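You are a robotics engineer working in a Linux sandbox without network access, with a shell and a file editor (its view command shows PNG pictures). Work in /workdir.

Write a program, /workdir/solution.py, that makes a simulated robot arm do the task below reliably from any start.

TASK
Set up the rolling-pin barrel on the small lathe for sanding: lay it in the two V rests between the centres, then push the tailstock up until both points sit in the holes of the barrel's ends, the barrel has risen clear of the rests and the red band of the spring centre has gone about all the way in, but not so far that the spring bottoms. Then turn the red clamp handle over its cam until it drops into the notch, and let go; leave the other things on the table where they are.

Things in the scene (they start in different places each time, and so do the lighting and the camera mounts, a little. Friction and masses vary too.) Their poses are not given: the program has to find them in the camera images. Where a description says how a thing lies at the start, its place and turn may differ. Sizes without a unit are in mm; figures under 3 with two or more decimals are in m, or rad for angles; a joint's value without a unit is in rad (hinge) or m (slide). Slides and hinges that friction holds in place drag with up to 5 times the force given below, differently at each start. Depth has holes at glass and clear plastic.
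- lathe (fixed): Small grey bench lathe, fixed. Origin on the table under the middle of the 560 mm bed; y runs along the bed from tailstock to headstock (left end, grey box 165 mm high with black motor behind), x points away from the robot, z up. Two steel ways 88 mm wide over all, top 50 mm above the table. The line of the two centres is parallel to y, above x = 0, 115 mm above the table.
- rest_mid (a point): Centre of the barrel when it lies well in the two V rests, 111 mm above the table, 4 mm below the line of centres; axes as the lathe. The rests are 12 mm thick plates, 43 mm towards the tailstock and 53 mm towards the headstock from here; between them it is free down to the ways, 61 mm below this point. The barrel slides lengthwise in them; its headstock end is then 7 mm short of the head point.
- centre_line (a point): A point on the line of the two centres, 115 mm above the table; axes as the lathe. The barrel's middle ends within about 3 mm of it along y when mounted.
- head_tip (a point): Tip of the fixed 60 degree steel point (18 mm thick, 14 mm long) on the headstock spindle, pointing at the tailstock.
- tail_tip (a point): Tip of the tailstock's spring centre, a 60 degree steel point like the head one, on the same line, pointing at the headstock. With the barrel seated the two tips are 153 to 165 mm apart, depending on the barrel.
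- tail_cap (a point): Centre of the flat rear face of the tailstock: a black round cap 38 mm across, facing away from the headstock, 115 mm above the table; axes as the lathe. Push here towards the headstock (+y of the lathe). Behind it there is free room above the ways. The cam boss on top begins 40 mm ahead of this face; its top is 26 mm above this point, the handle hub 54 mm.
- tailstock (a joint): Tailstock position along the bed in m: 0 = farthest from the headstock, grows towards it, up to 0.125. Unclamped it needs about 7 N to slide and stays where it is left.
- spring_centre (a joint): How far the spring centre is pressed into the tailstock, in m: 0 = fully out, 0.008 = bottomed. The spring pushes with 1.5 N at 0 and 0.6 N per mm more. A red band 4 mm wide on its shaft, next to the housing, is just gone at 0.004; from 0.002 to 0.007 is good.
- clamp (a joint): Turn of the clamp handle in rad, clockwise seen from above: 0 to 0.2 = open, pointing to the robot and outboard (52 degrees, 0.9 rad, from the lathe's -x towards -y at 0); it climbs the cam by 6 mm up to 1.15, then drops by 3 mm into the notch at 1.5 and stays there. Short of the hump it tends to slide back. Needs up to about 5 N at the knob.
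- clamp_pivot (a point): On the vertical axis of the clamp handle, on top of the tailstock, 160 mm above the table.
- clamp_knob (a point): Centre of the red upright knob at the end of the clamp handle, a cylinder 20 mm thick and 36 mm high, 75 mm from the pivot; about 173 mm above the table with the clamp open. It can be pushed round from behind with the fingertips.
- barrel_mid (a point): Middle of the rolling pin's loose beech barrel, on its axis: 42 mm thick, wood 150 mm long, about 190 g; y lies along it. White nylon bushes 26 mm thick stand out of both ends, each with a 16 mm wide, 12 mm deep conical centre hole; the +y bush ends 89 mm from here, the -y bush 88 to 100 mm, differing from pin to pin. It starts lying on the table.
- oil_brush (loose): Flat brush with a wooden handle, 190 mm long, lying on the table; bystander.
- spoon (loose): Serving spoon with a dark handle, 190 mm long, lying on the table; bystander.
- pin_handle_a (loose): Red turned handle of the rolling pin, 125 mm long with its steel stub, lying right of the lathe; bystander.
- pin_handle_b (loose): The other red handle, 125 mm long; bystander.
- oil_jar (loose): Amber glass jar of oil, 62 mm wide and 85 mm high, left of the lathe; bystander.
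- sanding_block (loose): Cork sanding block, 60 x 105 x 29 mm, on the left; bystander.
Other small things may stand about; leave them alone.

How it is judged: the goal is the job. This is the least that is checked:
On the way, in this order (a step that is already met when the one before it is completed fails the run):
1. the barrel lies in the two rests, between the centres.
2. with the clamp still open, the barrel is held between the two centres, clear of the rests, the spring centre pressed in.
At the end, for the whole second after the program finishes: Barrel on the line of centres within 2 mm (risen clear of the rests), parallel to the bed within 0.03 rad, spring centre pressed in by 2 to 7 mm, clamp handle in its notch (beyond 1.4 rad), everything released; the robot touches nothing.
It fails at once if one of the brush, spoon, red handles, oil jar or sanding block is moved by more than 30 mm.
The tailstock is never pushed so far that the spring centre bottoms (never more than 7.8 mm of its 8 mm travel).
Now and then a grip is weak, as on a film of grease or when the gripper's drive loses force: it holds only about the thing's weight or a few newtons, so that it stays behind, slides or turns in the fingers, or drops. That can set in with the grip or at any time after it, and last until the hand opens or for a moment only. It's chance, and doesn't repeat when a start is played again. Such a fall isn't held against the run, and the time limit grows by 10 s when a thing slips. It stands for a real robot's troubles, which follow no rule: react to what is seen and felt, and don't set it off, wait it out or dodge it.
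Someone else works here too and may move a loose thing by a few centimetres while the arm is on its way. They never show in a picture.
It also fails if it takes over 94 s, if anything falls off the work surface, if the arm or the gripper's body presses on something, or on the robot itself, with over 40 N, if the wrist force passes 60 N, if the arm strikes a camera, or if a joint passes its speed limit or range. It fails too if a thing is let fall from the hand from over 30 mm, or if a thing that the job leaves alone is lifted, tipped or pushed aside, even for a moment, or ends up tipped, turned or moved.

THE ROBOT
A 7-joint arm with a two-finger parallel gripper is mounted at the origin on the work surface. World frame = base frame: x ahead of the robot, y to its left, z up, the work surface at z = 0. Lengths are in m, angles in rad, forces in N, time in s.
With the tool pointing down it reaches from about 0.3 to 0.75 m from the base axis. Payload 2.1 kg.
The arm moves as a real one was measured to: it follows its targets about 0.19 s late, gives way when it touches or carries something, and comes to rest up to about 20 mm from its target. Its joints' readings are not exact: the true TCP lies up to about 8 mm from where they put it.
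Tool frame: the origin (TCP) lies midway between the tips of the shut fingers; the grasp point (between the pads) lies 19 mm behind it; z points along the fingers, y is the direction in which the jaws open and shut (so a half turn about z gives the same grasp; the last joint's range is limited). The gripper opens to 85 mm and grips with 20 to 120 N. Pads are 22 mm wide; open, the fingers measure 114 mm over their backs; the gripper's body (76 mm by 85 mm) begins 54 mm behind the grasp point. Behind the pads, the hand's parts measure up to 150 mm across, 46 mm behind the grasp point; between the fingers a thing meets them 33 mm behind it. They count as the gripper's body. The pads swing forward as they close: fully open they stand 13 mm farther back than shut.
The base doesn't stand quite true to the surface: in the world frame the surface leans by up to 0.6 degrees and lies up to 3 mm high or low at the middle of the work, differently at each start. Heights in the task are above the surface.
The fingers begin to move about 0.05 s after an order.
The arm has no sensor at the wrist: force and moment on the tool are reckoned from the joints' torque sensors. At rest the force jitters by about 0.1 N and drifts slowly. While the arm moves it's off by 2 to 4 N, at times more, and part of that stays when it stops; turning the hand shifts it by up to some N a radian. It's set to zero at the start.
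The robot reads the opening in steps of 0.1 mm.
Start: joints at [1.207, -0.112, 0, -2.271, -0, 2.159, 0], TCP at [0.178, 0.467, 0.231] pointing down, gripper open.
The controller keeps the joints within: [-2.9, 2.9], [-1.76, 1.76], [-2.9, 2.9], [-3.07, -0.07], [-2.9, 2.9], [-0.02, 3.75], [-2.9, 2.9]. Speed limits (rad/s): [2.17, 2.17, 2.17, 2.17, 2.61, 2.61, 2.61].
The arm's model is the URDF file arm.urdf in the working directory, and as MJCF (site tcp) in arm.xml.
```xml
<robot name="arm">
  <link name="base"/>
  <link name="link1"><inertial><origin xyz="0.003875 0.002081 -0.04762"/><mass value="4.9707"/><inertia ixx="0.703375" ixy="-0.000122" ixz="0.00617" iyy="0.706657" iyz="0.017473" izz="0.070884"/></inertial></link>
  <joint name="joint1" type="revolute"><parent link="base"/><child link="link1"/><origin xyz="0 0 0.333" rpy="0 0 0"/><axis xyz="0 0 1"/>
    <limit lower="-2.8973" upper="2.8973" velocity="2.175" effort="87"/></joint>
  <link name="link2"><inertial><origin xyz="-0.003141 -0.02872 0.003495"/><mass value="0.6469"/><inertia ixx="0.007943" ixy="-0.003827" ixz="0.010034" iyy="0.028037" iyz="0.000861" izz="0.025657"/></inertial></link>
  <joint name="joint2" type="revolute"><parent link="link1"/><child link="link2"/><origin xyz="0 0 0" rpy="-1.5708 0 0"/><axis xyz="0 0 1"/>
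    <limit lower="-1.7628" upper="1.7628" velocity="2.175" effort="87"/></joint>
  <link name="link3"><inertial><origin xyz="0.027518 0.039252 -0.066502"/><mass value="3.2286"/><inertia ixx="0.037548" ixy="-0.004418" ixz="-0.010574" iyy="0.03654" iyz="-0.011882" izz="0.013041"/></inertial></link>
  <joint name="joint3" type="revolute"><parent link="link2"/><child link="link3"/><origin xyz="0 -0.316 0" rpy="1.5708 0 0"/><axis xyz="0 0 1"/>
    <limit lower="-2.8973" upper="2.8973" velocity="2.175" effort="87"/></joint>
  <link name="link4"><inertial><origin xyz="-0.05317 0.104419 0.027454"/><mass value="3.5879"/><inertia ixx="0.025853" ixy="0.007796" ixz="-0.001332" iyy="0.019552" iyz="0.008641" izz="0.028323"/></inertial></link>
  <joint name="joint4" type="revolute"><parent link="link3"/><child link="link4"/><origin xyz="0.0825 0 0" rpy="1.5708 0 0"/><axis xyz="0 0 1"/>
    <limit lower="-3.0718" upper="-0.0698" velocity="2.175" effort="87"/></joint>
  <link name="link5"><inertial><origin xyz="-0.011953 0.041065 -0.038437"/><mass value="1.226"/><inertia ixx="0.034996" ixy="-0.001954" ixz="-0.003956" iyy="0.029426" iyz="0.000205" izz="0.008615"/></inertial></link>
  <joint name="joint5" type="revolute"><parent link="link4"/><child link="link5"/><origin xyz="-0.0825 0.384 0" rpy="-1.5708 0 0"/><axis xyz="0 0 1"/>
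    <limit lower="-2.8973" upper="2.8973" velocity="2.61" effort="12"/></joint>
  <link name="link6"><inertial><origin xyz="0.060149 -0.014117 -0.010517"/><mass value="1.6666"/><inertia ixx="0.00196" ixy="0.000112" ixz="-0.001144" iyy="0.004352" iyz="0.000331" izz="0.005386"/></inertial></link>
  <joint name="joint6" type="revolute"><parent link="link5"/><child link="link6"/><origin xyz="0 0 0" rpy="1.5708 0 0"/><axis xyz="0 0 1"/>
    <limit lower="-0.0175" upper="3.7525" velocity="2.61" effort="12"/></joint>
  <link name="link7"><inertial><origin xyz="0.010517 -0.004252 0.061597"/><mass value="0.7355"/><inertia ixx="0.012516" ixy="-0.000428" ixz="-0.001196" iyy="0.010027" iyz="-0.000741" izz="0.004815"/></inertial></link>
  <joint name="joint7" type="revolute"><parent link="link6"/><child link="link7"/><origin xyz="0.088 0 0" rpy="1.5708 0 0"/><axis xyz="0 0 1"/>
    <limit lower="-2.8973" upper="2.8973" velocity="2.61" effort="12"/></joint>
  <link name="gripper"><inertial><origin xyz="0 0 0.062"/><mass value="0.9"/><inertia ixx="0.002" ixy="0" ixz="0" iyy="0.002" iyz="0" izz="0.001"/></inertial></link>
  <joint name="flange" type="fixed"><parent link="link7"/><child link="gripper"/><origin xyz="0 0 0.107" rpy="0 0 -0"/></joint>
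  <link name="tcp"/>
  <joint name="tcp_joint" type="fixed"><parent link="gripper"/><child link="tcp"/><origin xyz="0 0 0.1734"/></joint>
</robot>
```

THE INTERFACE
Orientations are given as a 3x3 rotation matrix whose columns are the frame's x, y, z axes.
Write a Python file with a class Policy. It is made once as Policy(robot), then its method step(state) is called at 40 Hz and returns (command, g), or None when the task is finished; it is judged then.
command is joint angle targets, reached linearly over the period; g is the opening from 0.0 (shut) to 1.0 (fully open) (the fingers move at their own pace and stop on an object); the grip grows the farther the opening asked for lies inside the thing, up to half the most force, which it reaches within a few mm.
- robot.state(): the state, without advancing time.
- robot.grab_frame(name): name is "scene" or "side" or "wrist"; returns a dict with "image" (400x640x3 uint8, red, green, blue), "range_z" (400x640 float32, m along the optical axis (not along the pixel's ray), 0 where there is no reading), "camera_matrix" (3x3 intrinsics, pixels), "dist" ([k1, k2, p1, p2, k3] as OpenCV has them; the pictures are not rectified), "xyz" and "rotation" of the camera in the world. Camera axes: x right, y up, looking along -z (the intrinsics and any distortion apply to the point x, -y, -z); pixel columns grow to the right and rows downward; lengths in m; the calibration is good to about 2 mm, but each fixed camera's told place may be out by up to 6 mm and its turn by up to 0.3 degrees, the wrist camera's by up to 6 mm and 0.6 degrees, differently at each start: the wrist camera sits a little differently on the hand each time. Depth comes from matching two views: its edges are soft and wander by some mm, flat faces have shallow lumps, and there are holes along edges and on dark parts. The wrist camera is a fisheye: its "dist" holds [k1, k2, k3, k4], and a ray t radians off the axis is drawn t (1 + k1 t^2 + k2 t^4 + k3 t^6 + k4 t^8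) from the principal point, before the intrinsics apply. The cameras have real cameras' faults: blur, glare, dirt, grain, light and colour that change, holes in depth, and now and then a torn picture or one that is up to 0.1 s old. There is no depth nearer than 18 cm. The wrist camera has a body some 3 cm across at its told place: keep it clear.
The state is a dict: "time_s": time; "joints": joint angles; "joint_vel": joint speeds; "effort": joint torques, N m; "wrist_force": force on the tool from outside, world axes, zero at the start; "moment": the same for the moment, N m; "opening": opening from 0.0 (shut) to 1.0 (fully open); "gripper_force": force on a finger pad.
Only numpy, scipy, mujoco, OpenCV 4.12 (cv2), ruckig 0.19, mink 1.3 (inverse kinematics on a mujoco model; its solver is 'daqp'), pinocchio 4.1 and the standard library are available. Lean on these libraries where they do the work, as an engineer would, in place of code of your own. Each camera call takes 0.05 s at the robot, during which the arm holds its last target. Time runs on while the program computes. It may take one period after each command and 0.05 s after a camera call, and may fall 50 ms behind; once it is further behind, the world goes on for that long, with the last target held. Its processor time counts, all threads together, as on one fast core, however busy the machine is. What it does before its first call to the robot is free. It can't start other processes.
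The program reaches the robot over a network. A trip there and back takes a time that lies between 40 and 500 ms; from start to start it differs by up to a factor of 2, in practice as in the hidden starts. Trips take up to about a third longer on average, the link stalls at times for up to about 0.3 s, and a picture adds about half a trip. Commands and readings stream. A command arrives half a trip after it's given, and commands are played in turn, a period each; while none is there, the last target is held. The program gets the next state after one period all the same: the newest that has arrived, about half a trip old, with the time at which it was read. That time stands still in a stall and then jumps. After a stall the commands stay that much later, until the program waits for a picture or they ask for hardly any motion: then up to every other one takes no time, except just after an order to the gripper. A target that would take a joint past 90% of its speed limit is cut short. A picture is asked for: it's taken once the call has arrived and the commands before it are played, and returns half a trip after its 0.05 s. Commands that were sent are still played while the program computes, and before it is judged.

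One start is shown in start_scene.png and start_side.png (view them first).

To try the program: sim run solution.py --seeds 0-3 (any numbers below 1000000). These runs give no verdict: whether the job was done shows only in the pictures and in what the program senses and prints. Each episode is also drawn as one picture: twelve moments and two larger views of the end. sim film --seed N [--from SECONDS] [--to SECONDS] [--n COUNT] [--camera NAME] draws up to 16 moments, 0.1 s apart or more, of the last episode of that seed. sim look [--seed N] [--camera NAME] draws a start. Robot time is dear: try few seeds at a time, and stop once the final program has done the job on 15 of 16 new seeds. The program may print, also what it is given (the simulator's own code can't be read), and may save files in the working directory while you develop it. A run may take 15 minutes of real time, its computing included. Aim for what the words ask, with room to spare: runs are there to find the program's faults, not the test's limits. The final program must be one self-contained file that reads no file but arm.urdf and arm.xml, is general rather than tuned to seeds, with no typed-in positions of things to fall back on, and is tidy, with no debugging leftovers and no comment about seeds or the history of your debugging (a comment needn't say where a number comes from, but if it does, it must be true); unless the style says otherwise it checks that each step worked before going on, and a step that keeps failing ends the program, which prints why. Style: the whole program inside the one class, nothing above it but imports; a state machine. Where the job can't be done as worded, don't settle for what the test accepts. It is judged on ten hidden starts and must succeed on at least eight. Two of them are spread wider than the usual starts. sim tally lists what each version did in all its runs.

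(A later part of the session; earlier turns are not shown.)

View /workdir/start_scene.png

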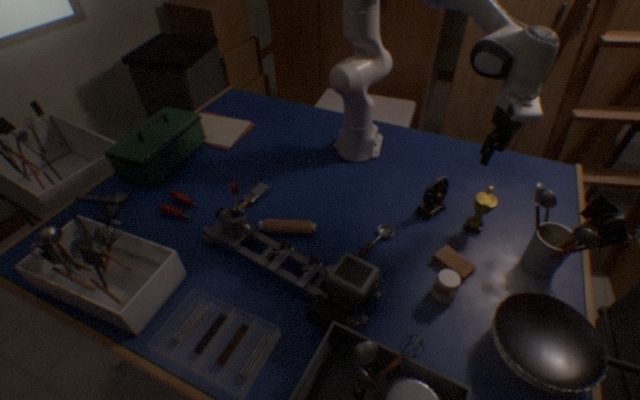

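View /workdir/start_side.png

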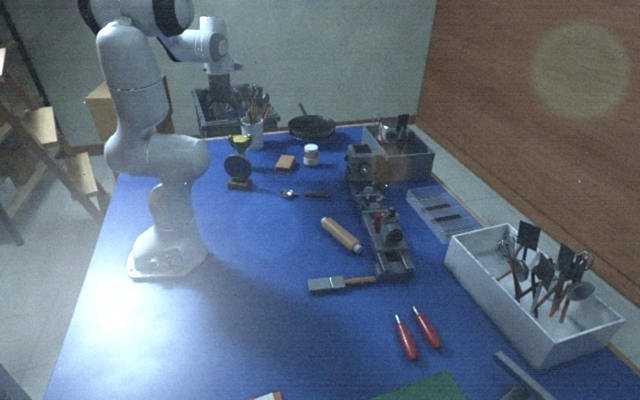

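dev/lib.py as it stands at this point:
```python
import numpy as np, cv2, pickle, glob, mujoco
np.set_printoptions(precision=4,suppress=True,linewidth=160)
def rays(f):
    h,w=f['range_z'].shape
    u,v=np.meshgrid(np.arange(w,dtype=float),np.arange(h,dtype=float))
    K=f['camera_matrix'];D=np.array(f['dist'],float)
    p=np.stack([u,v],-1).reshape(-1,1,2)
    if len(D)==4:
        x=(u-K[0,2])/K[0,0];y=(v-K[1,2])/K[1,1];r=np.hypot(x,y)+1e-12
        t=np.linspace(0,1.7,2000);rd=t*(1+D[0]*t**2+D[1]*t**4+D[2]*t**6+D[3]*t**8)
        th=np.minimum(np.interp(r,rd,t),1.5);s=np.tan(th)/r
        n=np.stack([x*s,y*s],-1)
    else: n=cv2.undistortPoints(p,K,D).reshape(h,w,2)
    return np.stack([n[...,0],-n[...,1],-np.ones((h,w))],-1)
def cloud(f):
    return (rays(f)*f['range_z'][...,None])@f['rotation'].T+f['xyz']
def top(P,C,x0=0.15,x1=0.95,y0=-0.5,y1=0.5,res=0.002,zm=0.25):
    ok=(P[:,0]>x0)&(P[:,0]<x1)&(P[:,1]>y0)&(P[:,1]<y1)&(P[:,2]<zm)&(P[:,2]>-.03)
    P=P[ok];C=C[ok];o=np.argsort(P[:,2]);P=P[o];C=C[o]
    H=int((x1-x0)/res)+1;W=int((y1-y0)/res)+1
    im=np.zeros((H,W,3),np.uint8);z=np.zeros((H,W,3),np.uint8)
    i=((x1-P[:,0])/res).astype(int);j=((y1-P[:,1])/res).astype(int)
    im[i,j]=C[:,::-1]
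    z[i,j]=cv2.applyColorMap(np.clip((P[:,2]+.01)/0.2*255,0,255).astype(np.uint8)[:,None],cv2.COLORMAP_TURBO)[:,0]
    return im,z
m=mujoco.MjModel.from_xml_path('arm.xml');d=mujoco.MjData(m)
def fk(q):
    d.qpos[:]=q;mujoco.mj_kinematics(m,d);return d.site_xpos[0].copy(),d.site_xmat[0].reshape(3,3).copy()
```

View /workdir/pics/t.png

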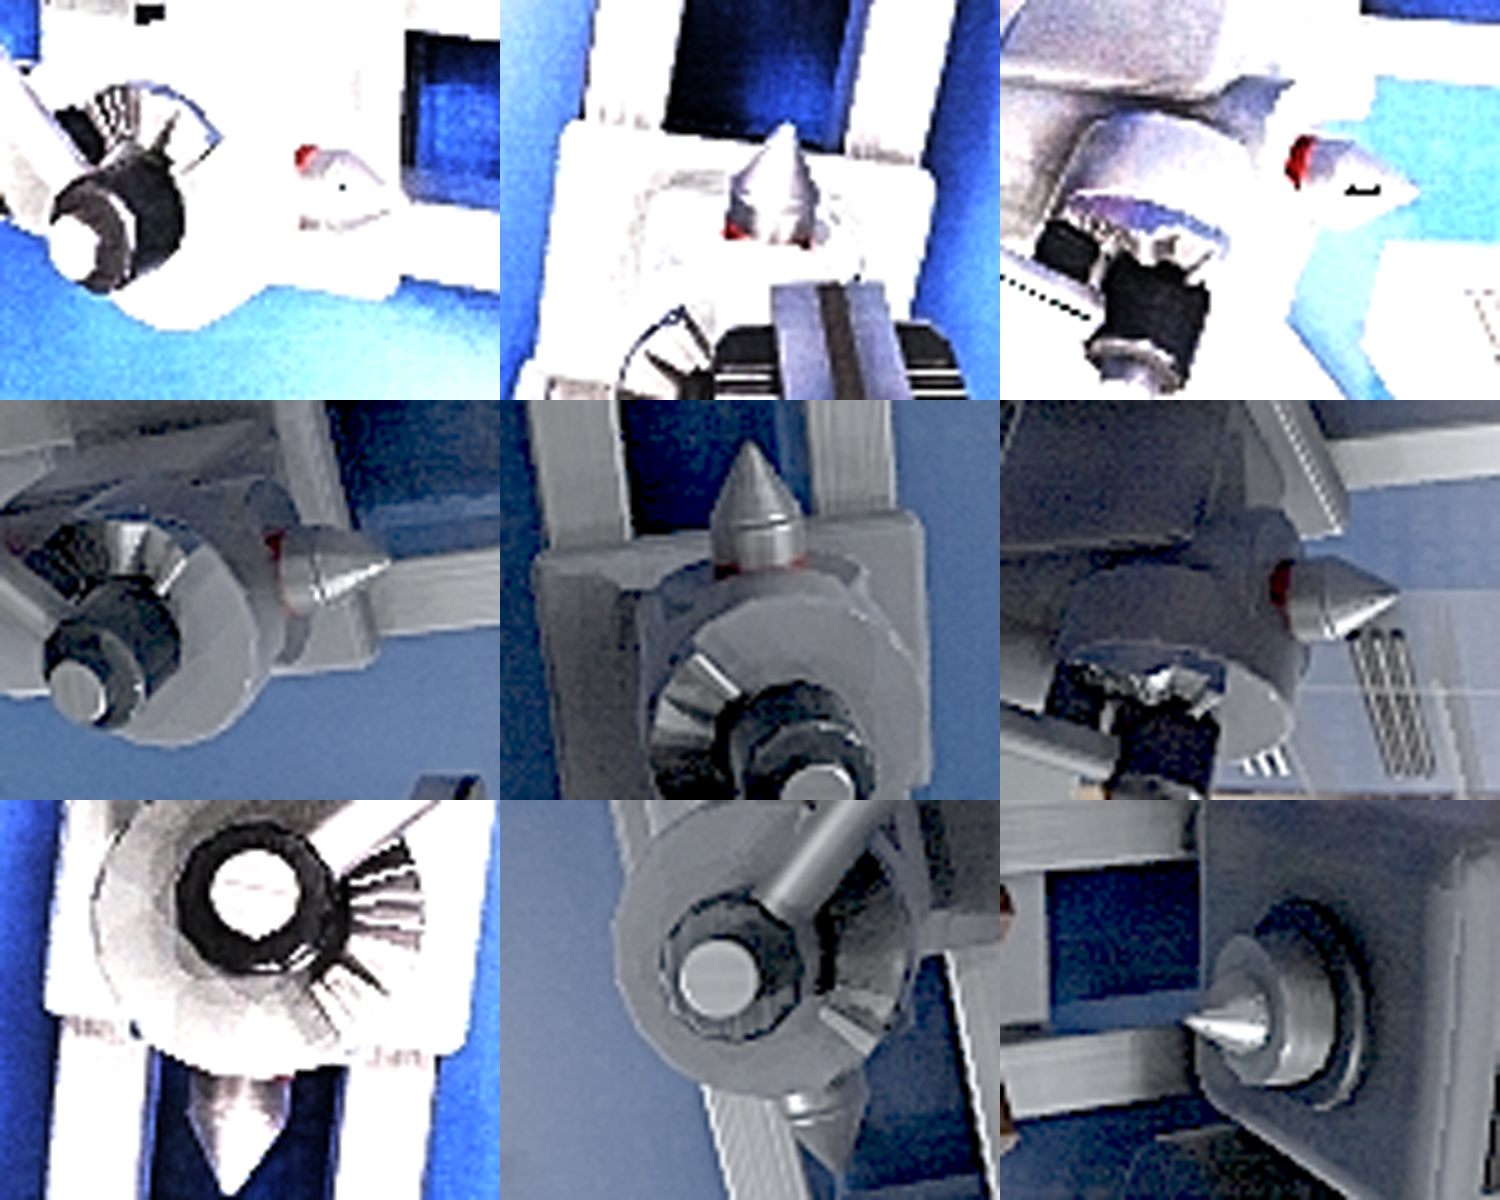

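```bash
cd /workdir; cat >> dev/lib.py <<'E'
def plane(P):
    P=P[(abs(P[:,2])<.03)&(P[:,0]>.2)&(P[:,0]<.75)&(abs(P[:,1])<.35)]
    A=np.c_[P[:,0]-.5,P[:,1],np.ones(len(P))];c=np.array([0,0,np.median(P[:,2])])
    for t in(.01,.005,.003,.002,.002):
        k=abs(P[:,2]-A@c)<t;c=np.linalg.lstsq(A[k],P[k,2],rcond=None)[0]
    return c,(P[:,2]-A@c)[k].std(),k.mean()
def level(P,c):
    from scipy.spatial.transform import Rotation as Ro
    R=Ro.from_rotvec([-c[1],c[0],0]).as_matrix()
    return (P-[.5,0,c[2]])@R.T+[.5,0,0]
E
cat > dev/v5.py <<'E'
import sys;sys.path.insert(0,'dev')
from lib import *
for fn in sorted(glob.glob('data/c1_*')):
    F=pickle.load(open(fn,'rb'))['fr']
    for f in F:
        P=cloud(f)[f['range_z']>0];c,s,k=plane(P);Q=level(P,c)
        w=Q[(Q[:,0]>.5)&(Q[:,0]<.68)&(abs(Q[:,1]+.03)<.1)&(abs(Q[:,2]-.05)<.005),2]
        print(f['cam'],f['xyz'],c*1000,round(s*1000,2),round(k,2),np.median(w)*1000)
    print(np.abs(F[2]['range_z']-F[3]['range_z'])[150:250,200:400].mean(), np.median(np.abs(F[2]['range_z']-F[3]['range_z'])[150:250,200:400]))
ims=[]
for f in (F[2],F[3],F[5],F[8]):
    z=level(cloud(f),plane(cloud(f)[f['range_z']>0])[0])[...,2]
    im=cv2.applyColorMap((np.mod(z+.01,.06)/.06*255).astype(np.uint8),cv2.COLORMAP_TURBO);im[f['range_z']==0]=0
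    ims.append(cv2.resize(im[:300,80:560],None,fx=2,fy=2,interpolation=cv2.INTER_NEAREST))
cv2.imwrite('pics/t.png',np.vstack([np.hstack(ims[:2]),np.hstack(ims[2:])]))
E
python dev/v5.py
```

View /workdir/pics/t.png

```text
scene [1.1016 0.3651 0.8704] [-4.221   9.6615  5.9154] 1.09 0.6 48.646891161245435
side [ 0.1712 -0.8695  0.76  ] [-5.6348  7.6143  0.4442] 1.11 0.5 48.47541947618754
wrist [ 0.4598 -0.0116  0.4395] [  9.2543 -11.6827   8.015 ] 0.88 0.88 49.716125000522034
wrist [ 0.4598 -0.0116  0.4395] [  9.3477 -11.607    8.0196] 0.88 0.88 49.566373961332644
wrist [ 0.5317 -0.1597  0.3681] [  7.2465 -13.2064   5.6577] 0.82 0.91 49.75267529953663
wrist [0.5432 0.0695 0.3671] [ 11.4141 -10.23     9.1267] 0.82 0.92 49.70729166788132
wrist [ 0.5967 -0.0822  0.3653] [15.2741 -1.0879  7.7508] 0.81 0.93 49.753152131383644
wrist [ 0.5635 -0.1333  0.3671] [-3.9615 -8.243   6.4569] 0.81 0.93 49.77736891065555
wrist [0.5955 0.035  0.3649] [-0.8475 -6.6121  8.5456] 0.81 0.93 49.7955126341497
wrist [ 0.4055 -0.1609  0.2746] [  7.8001 -13.3138   7.0521] 0.81 0.92 49.7983103533991
wrist [0.4054 0.0384 0.2748] [  9.7787 -11.1828   9.8885] 0.81 0.92 49.65349354662867
0.019455945 0.0010064393
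scene [1.111  0.349  0.8219] [-6.4914  2.9068 -2.7043] 1.08 0.6 48.012125261247924
side [ 0.1771 -0.8505  0.7794] [-10.1291  -0.6215  -7.0862] 1.11 0.47 49.204672465757994
wrist [ 0.4599 -0.0116  0.4395] [  2.0219 -11.8213   4.7517] 0.89 0.88 49.49428713881258
wrist [ 0.4599 -0.0116  0.4395] [  2.0912 -11.7655   4.7484] 0.89 0.88 49.40881305369775
wrist [ 0.5317 -0.1597  0.3681] [  0.0907 -13.2816   3.1206] 0.82 0.9 49.56113672466091
wrist [0.5432 0.0695 0.3671] [  3.6613 -10.5463   5.2711] 0.83 0.9 49.66390357118144
wrist [ 0.5967 -0.0822  0.3653] [ 1.213  -6.5957  4.7338] 0.81 0.92 49.70112750249406
wrist [ 0.5635 -0.1333  0.3671] [ -5.835  -14.96     2.4853] 0.82 0.93 49.738759952699
wrist [0.5955 0.035  0.3649] [ -2.8581 -13.2168   4.5672] 0.81 0.94 49.68598222804616
wrist [ 0.4054 -0.1619  0.2745] [  1.157  -14.4068   3.8226] 0.8 0.9 49.33856016647099
wrist [0.4054 0.0383 0.2748] [  2.0512 -12.4012   5.9196] 0.8 0.9 49.51562712856999
0.027725559 0.0010448545
```

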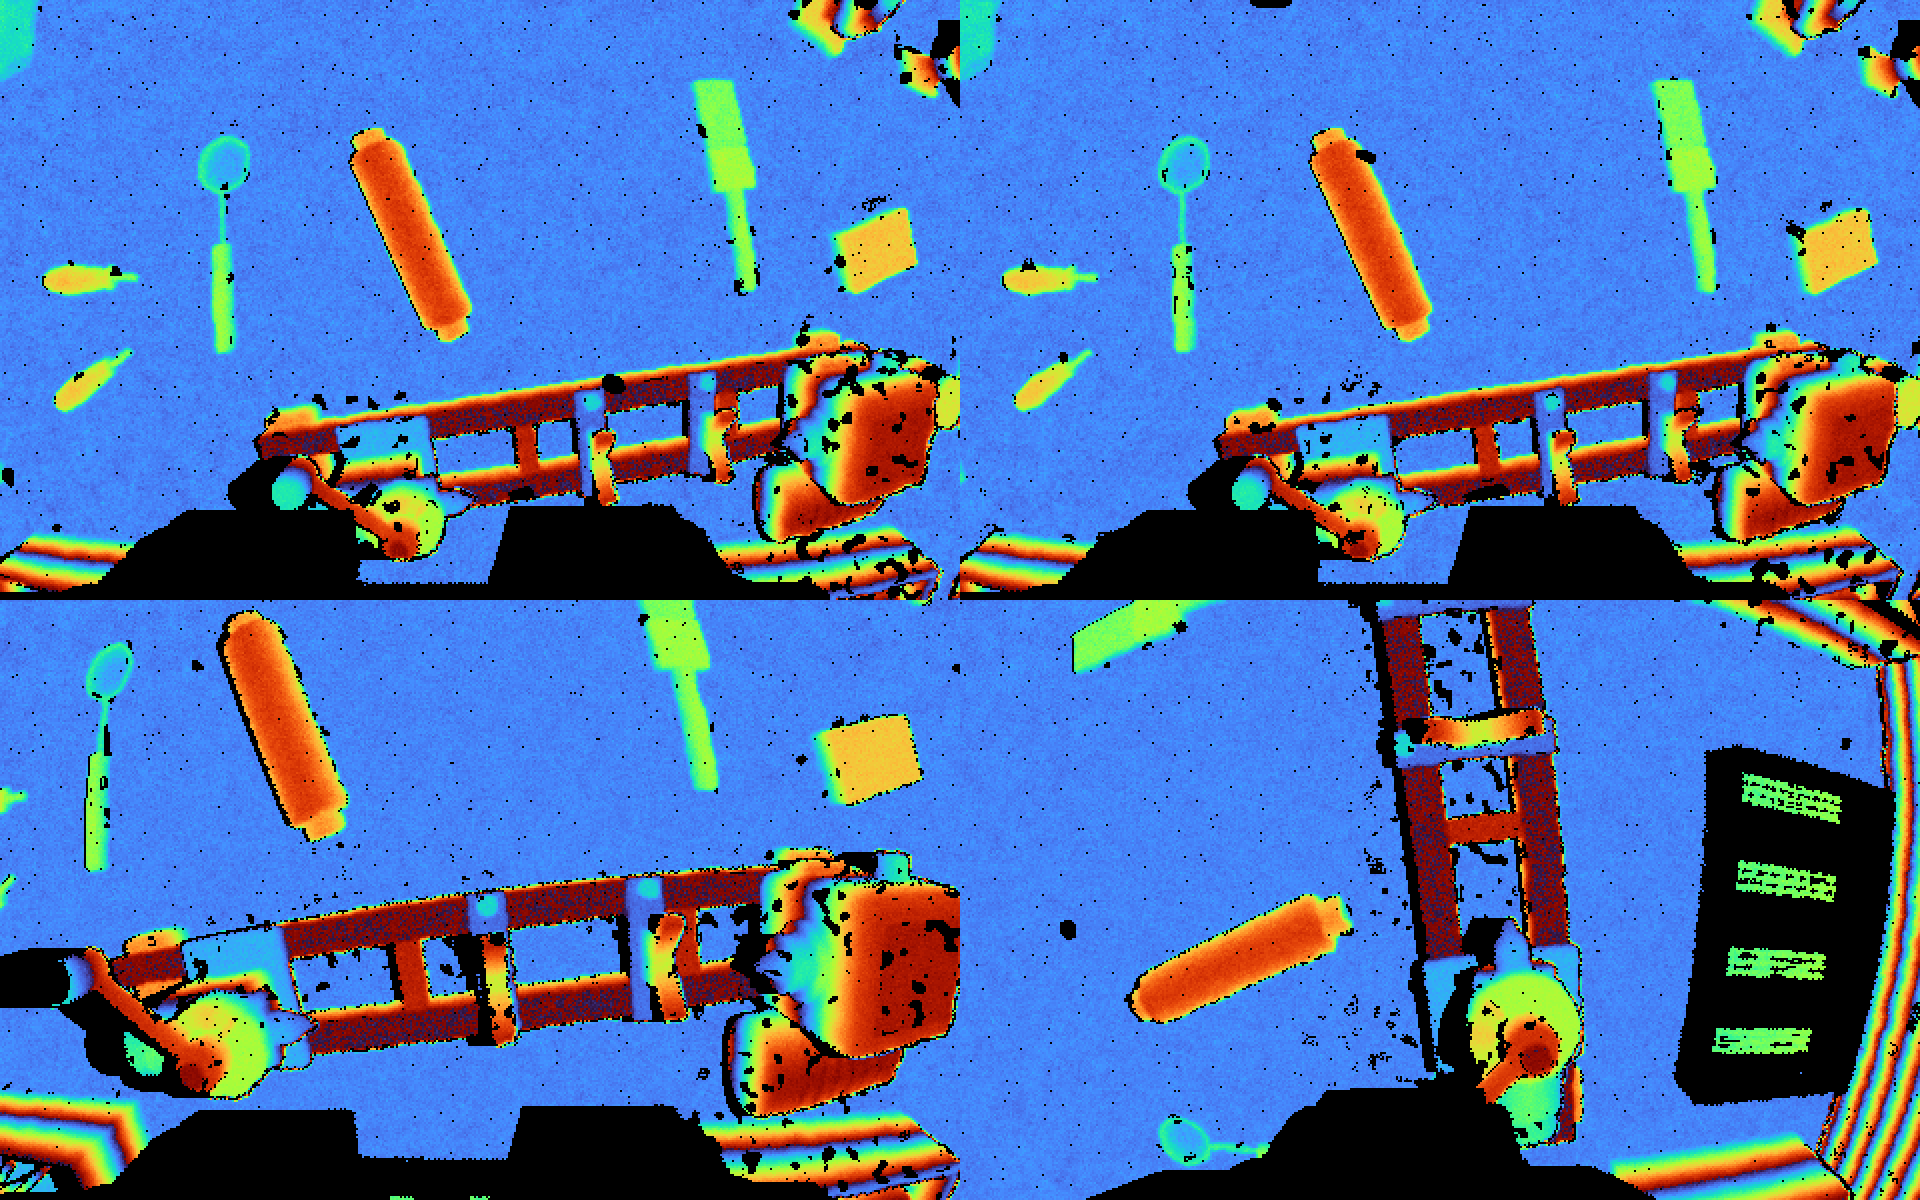

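```bash
cd /workdir; cat > dev/v6.py <<'E'
import sys;sys.path.insert(0,'dev')
from lib import *
from scipy.spatial import cKDTree
from scipy.optimize import minimize
def tf(P,x):
    c,s=np.cos(x[2]),np.sin(x[2]);d=P[:,:2]-x[:2]
    return np.c_[d[:,0]*c+d[:,1]*s,-d[:,0]*s+d[:,1]*c,P[:,2]]
def smooth(f):
    z=f['range_z'];k=np.ones((3,3),np.uint8)
    return (cv2.erode(z,k)>0)&(np.abs(cv2.Laplacian(cv2.blur(z,(3,3)),cv2.CV_32F))<.004)
out=[]
for fn in sorted(glob.glob('data/c1_*')):
    F=pickle.load(open(fn,'rb'))['fr'][2:];L=[]
    for f in F:
        P=cloud(f);c=plane(P[f['range_z']>0])[0];k=smooth(f);Q=level(P[k],c);C=f['image'][k]
        k=(Q[:,2]>.008)&(Q[:,0]>.45)&(Q[:,0]<.75)&(abs(Q[:,1])<.36);L.append([Q[k],C[k]])
    Q=L[3][0];W=Q[abs(Q[:,2]-.05)<.002]
    sg=lambda t:1/(1+np.exp(-np.clip(t/.0015,-40,40)))
    def cost(p):
        a=abs(tf(W,[p[0],0,p[1]])[:,0]);return -(sg(a-.022)*sg(.044-a)).sum()
    b=min(((cost((x,a)),x,a) for x in np.arange(.5,.66,.004) for a in np.arange(-.3,.3,.02)))
    r=minimize(cost,b[1:],method='Nelder-Mead',options=dict(xatol=1e-5)).x
    T=tf(Q,[r[0],0,r[1]]);k=(abs(T[:,0])<.03)&(abs(T[:,2]-.1)<.012)&(abs(T[:,1]-.03)<.11)
    h=np.histogram(T[k,1],np.arange(-.1,.16,.002))[0];s=np.convolve(h,np.ones(7),'same');i=np.argmax(np.minimum(s[:-48],s[48:]));y=-.1+.002*(i+.5)+.043
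    x=np.array([r[0]-np.sin(r[1])*y,np.cos(r[1])*y,r[1]]);print(x)
    ref=tf(Q,x);ref=ref[abs(ref[:,0])<.07];tr=cKDTree(ref)
    nb=ref[tr.query(ref,25)[1]];nb=nb-nb.mean(1,keepdims=True);N=np.linalg.eigh(nb.transpose(0,2,1)@nb)[1][:,:,0]
    al=[]
    for Q,C in L:
        z=x.copy()
        for it in range(40):
            T=tf(Q[::3],z);dd,j=tr.query(T,distance_upper_bound=.01 if it<15 else .003);k=np.isfinite(dd);T=T[k];n=N[j[k]];e=((T-ref[j[k]])*n).sum(1)
            u=np.linalg.lstsq(np.c_[n[:,0],n[:,1],n[:,1]*T[:,0]-n[:,0]*T[:,1]],e,rcond=None)[0]
            c,s=np.cos(z[2]),np.sin(z[2]);z+=[c*u[0]-s*u[1],s*u[0]+c*u[1],u[2]]
        print('  ',(z-x)*1000);al.append((tf(Q,z),C))
    out.append((np.vstack([a[0] for a in al]),np.vstack([a[1] for a in al])))
pickle.dump(out,open('data/fused.pkl','wb'))
E
python dev/v6.py
cat > dev/v7.py <<'E'
import sys;sys.path.insert(0,'dev')
from lib import *
out=pickle.load(open('data/fused.pkl','rb'))
def view(P,a,b,ra,rb,S=3,col=2,cr=(0,200)):
    P=P*1000;W=int((ra[1]-ra[0])*S);H=int((rb[1]-rb[0])*S);im=np.full((H,W,3),255,np.uint8)
    for g in range(-400,400,10):
        c=(150,150,150) if g%50==0 else (230,230,230)
        cv2.line(im,(int((g-ra[0])*S),0),(int((g-ra[0])*S),H),c);cv2.line(im,(0,int((rb[1]-g)*S)),(W,int((rb[1]-g)*S)),c)
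    P=P[np.argsort(P[:,col])];j=((P[:,a]-ra[0])*S).astype(int);i=((rb[1]-P[:,b])*S).astype(int);k=(j>=0)&(j<W)&(i>=0)&(i<H)
    im[i[k],j[k]]=cv2.applyColorMap(np.clip((P[k,col]-cr[0])/(cr[1]-cr[0])*255,0,255).astype(np.uint8)[:,None],cv2.COLORMAP_TURBO)[:,0]
    for g in range(-400,400,50):
        cv2.putText(im,str(g),(int((g-ra[0])*S),12),0,.45,(0,0,0));cv2.putText(im,str(g),(0,int((rb[1]-g)*S)),0,.45,(0,0,0))
    return im
if __name__=='__main__':
  P=out[1][0];P0=out[0][0]
  cv2.imwrite('pics/t.png',np.vstack([view(P,1,0,(-350,280),(-90,110)),view(P[abs(P[:,0])<.008],1,2,(-350,280),(0,200),col=0,cr=(-10,10)),view(P0,1,0,(-350,280),(-80,70))]))
E
python dev/v7.py
```

View /workdir/pics/t.png

```text
[ 0.6324  0.0714 -0.1324]
   [-1.4962 -0.9697 -0.4759]
   [-1.5507 -1.0515  0.3312]
   [-4.2664 -0.9156  0.1974]
   [0. 0. 0.]
   [-6.4574  2.9959 11.7246]
   [-8.1643 -6.5338  0.8403]
   [-4.6366 -5.395  -1.8109]
   [-4.4392  2.7509 -1.5073]
   [-2.5914  3.5257 -2.0238]
[ 0.6447 -0.0554  0.1486]
   [-1.8573 -0.6016 -0.9369]
   [-1.9357 -0.5959 -0.6282]
   [-4.6567 -1.074   1.1062]
   [-0.0003 -0.0006 -0.0326]
   [-0.2311  6.5268  9.1086]
   [-12.7209   0.2856   8.9727]
   [-8.4934 -0.3197  0.8457]
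   [-4.9179  2.2991  2.4629]
   [-2.3657  3.4134  1.0828]
```

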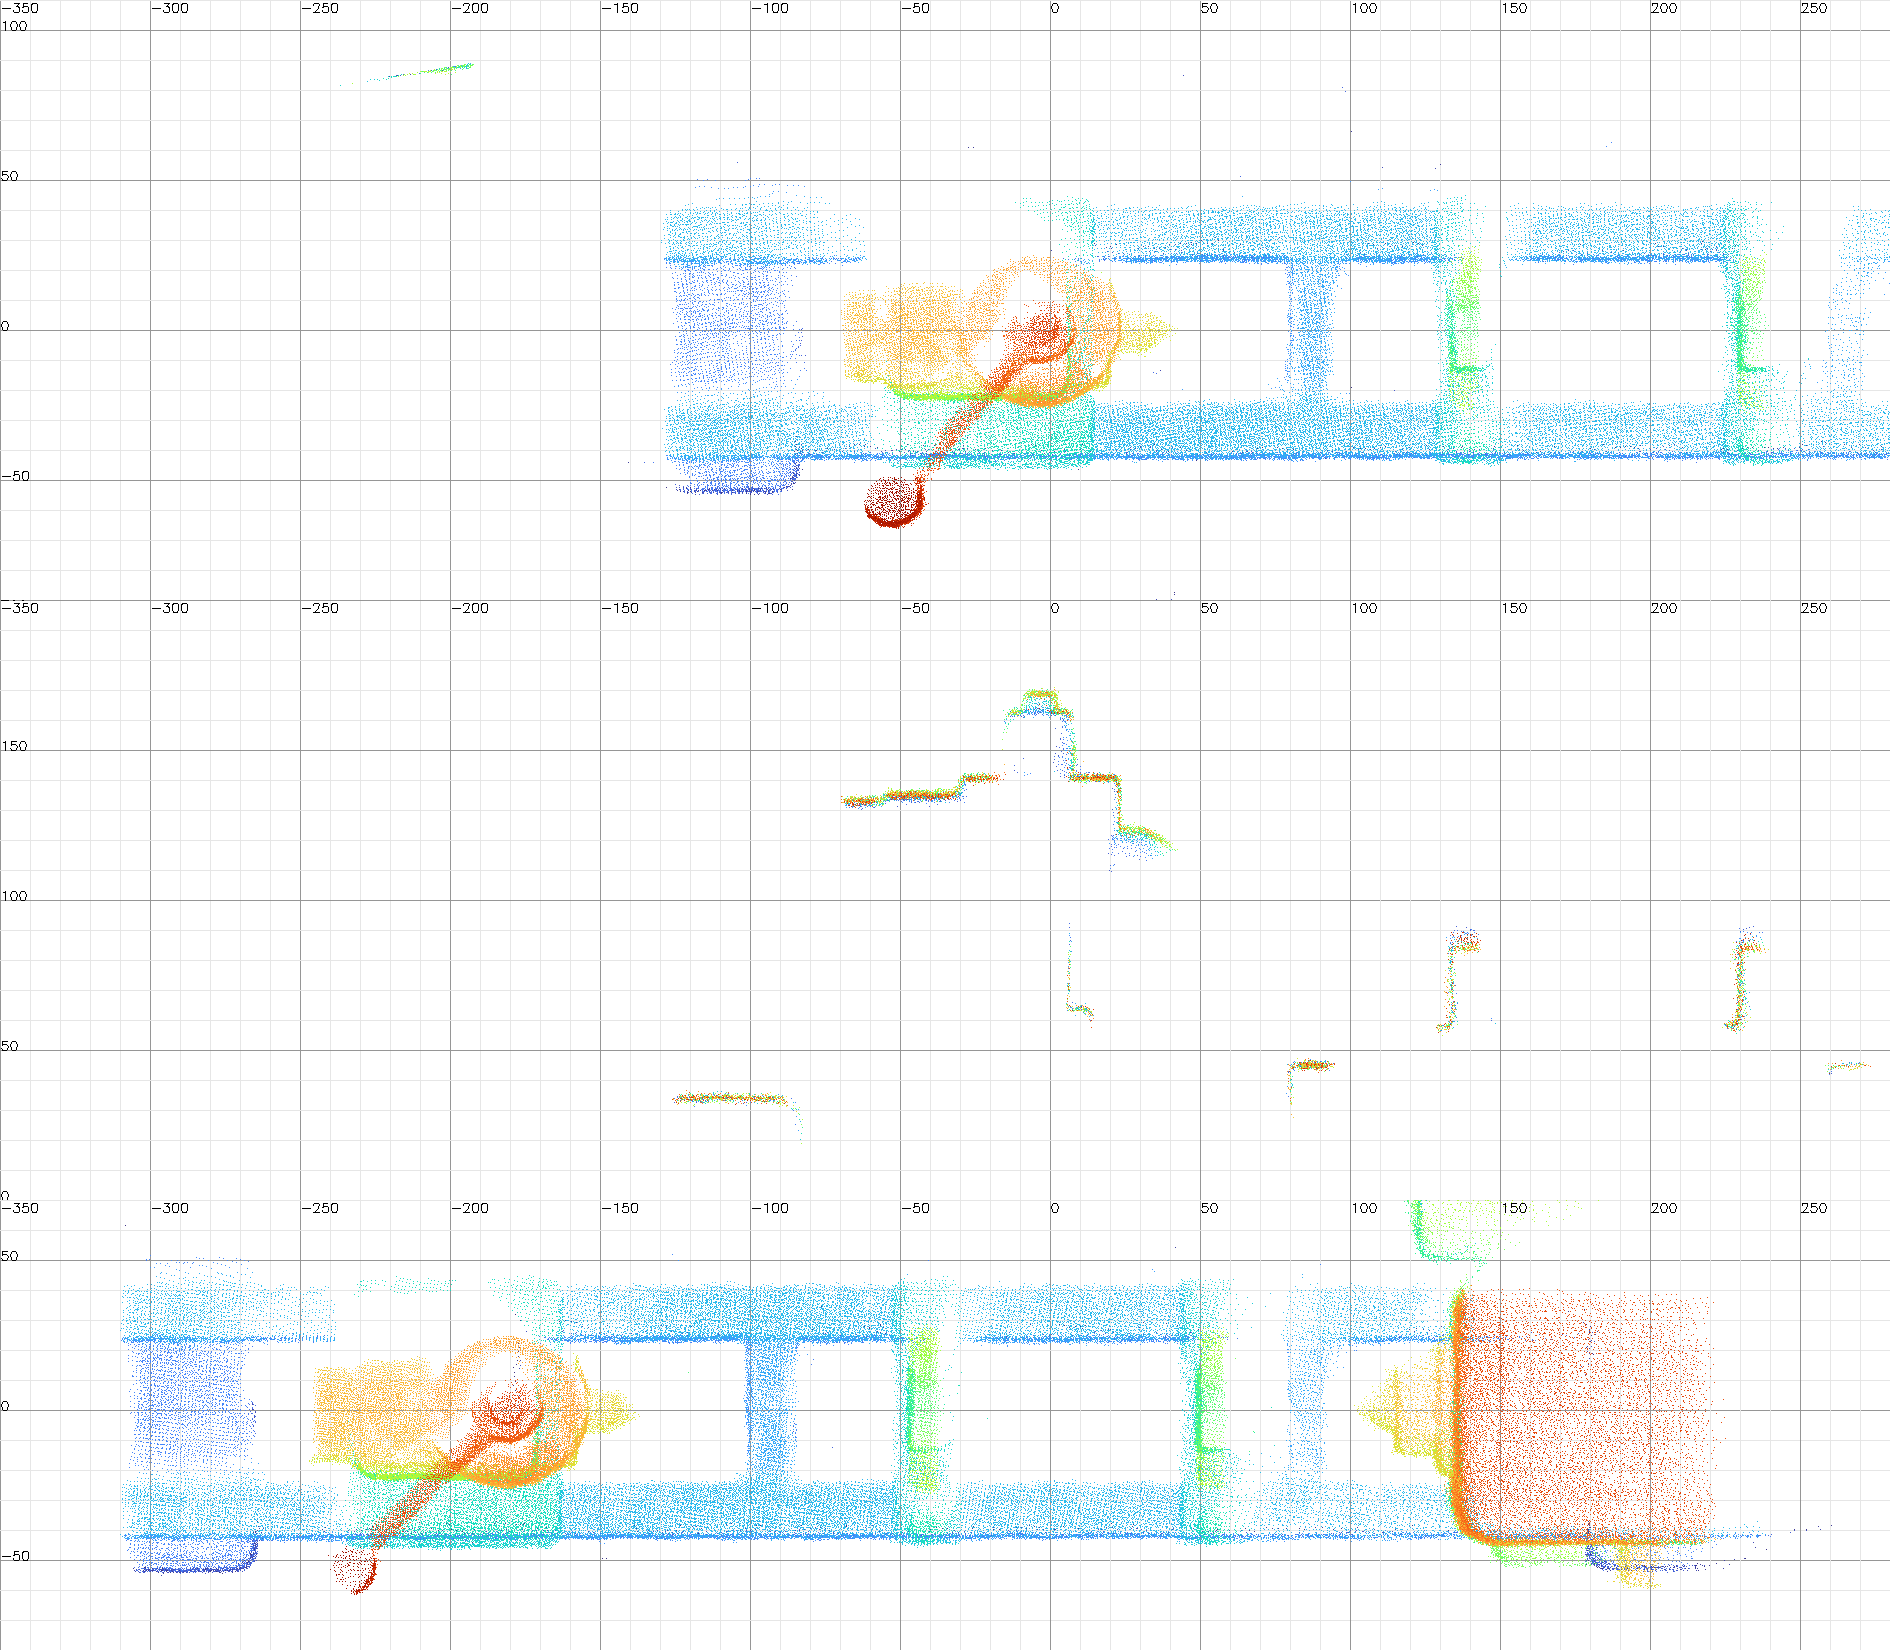

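```bash
cd /workdir; cat >> dev/lib.py <<'E'
def proj(f,P):
    c=(np.atleast_2d(P)-f['xyz'])@f['rotation']*[1,-1,-1]
    return cv2.fisheye.projectPoints(c[None].copy(),np.zeros(3),np.zeros(3),f['camera_matrix'],np.array(f['dist']))[0][0]
E
cat > dev/v8.py <<'E'
import sys;sys.path.insert(0,'dev')
from lib import *
rows=[]
for fa,fb in zip(sorted(glob.glob('data/c0_*')),sorted(glob.glob('data/c1_*'))):
    D=pickle.load(open(fa,'rb'));f0=D['wrist'];f0['st']=D['st']
    F=pickle.load(open(fb,'rb'))['fr']
    for f in (f0,F[4]):
        p,R=fk(f['st']['joints']);uv=proj(f,p+np.array([[-.011,.0425,-.013],[-.011,-.0425,-.013],[.011,.0425,-.013],[.011,-.0425,-.013]])@R.T);print(uv.ravel())
        im=((f['image'][...,::-1]/255.)**.7*255).astype(np.uint8);m_=im.copy();m_[f['range_z']>0]=255
        r=[]
        for a in(im,m_):
            a=cv2.resize(a[230:330,200:460],None,fx=3.6,fy=3.6,interpolation=cv2.INTER_NEAREST)
            for u,v in uv: cv2.circle(a,(int((u-199.5)*3.6),int((v-229.5)*3.6)),3,(0,0,255),-1)
            r.append(a)
        rows.append(np.hstack(r))
cv2.imwrite('pics/t.png',np.vstack(rows))
E
python dev/v8.py; for s in 4 5 6 7 8 9 10 11; do sim look --seed $s --camera side; done
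python -c "
import cv2,numpy as np
I=[cv2.imread('pics/look_%d.png'%i)[120:380,200:560] for i in [6,7,8,9,10,11,12,13]]
cv2.imwrite('pics/t2.png',cv2.resize(np.vstack([np.hstack(I[:4]),np.hstack(I[4:])]),None,fx=1.3,fy=1.3))"
```

View /workdir/pics/t.png

View /workdir/pics/t2.png

```text
[260.5233 249.0998 409.1375 247.4565 264.2041 280.4572 403.3832 278.2227]
[261.0392 246.9834 408.2619 245.4302 264.6419 278.1659 402.6243 276.0254]
[260.6394 248.5582 408.9086 246.9366 264.3017 279.8732 403.1845 277.6616]
[261.0487 246.9973 408.272  245.4399 264.6518 278.179  402.6344 276.0343]
picture: /workdir/pics/look_6.png
picture: /workdir/pics/look_7.png
picture: /workdir/pics/look_8.png
picture: /workdir/pics/look_9.png
picture: /workdir/pics/look_10.png
picture: /workdir/pics/look_11.png
picture: /workdir/pics/look_12.png
picture: /workdir/pics/look_13.png
```

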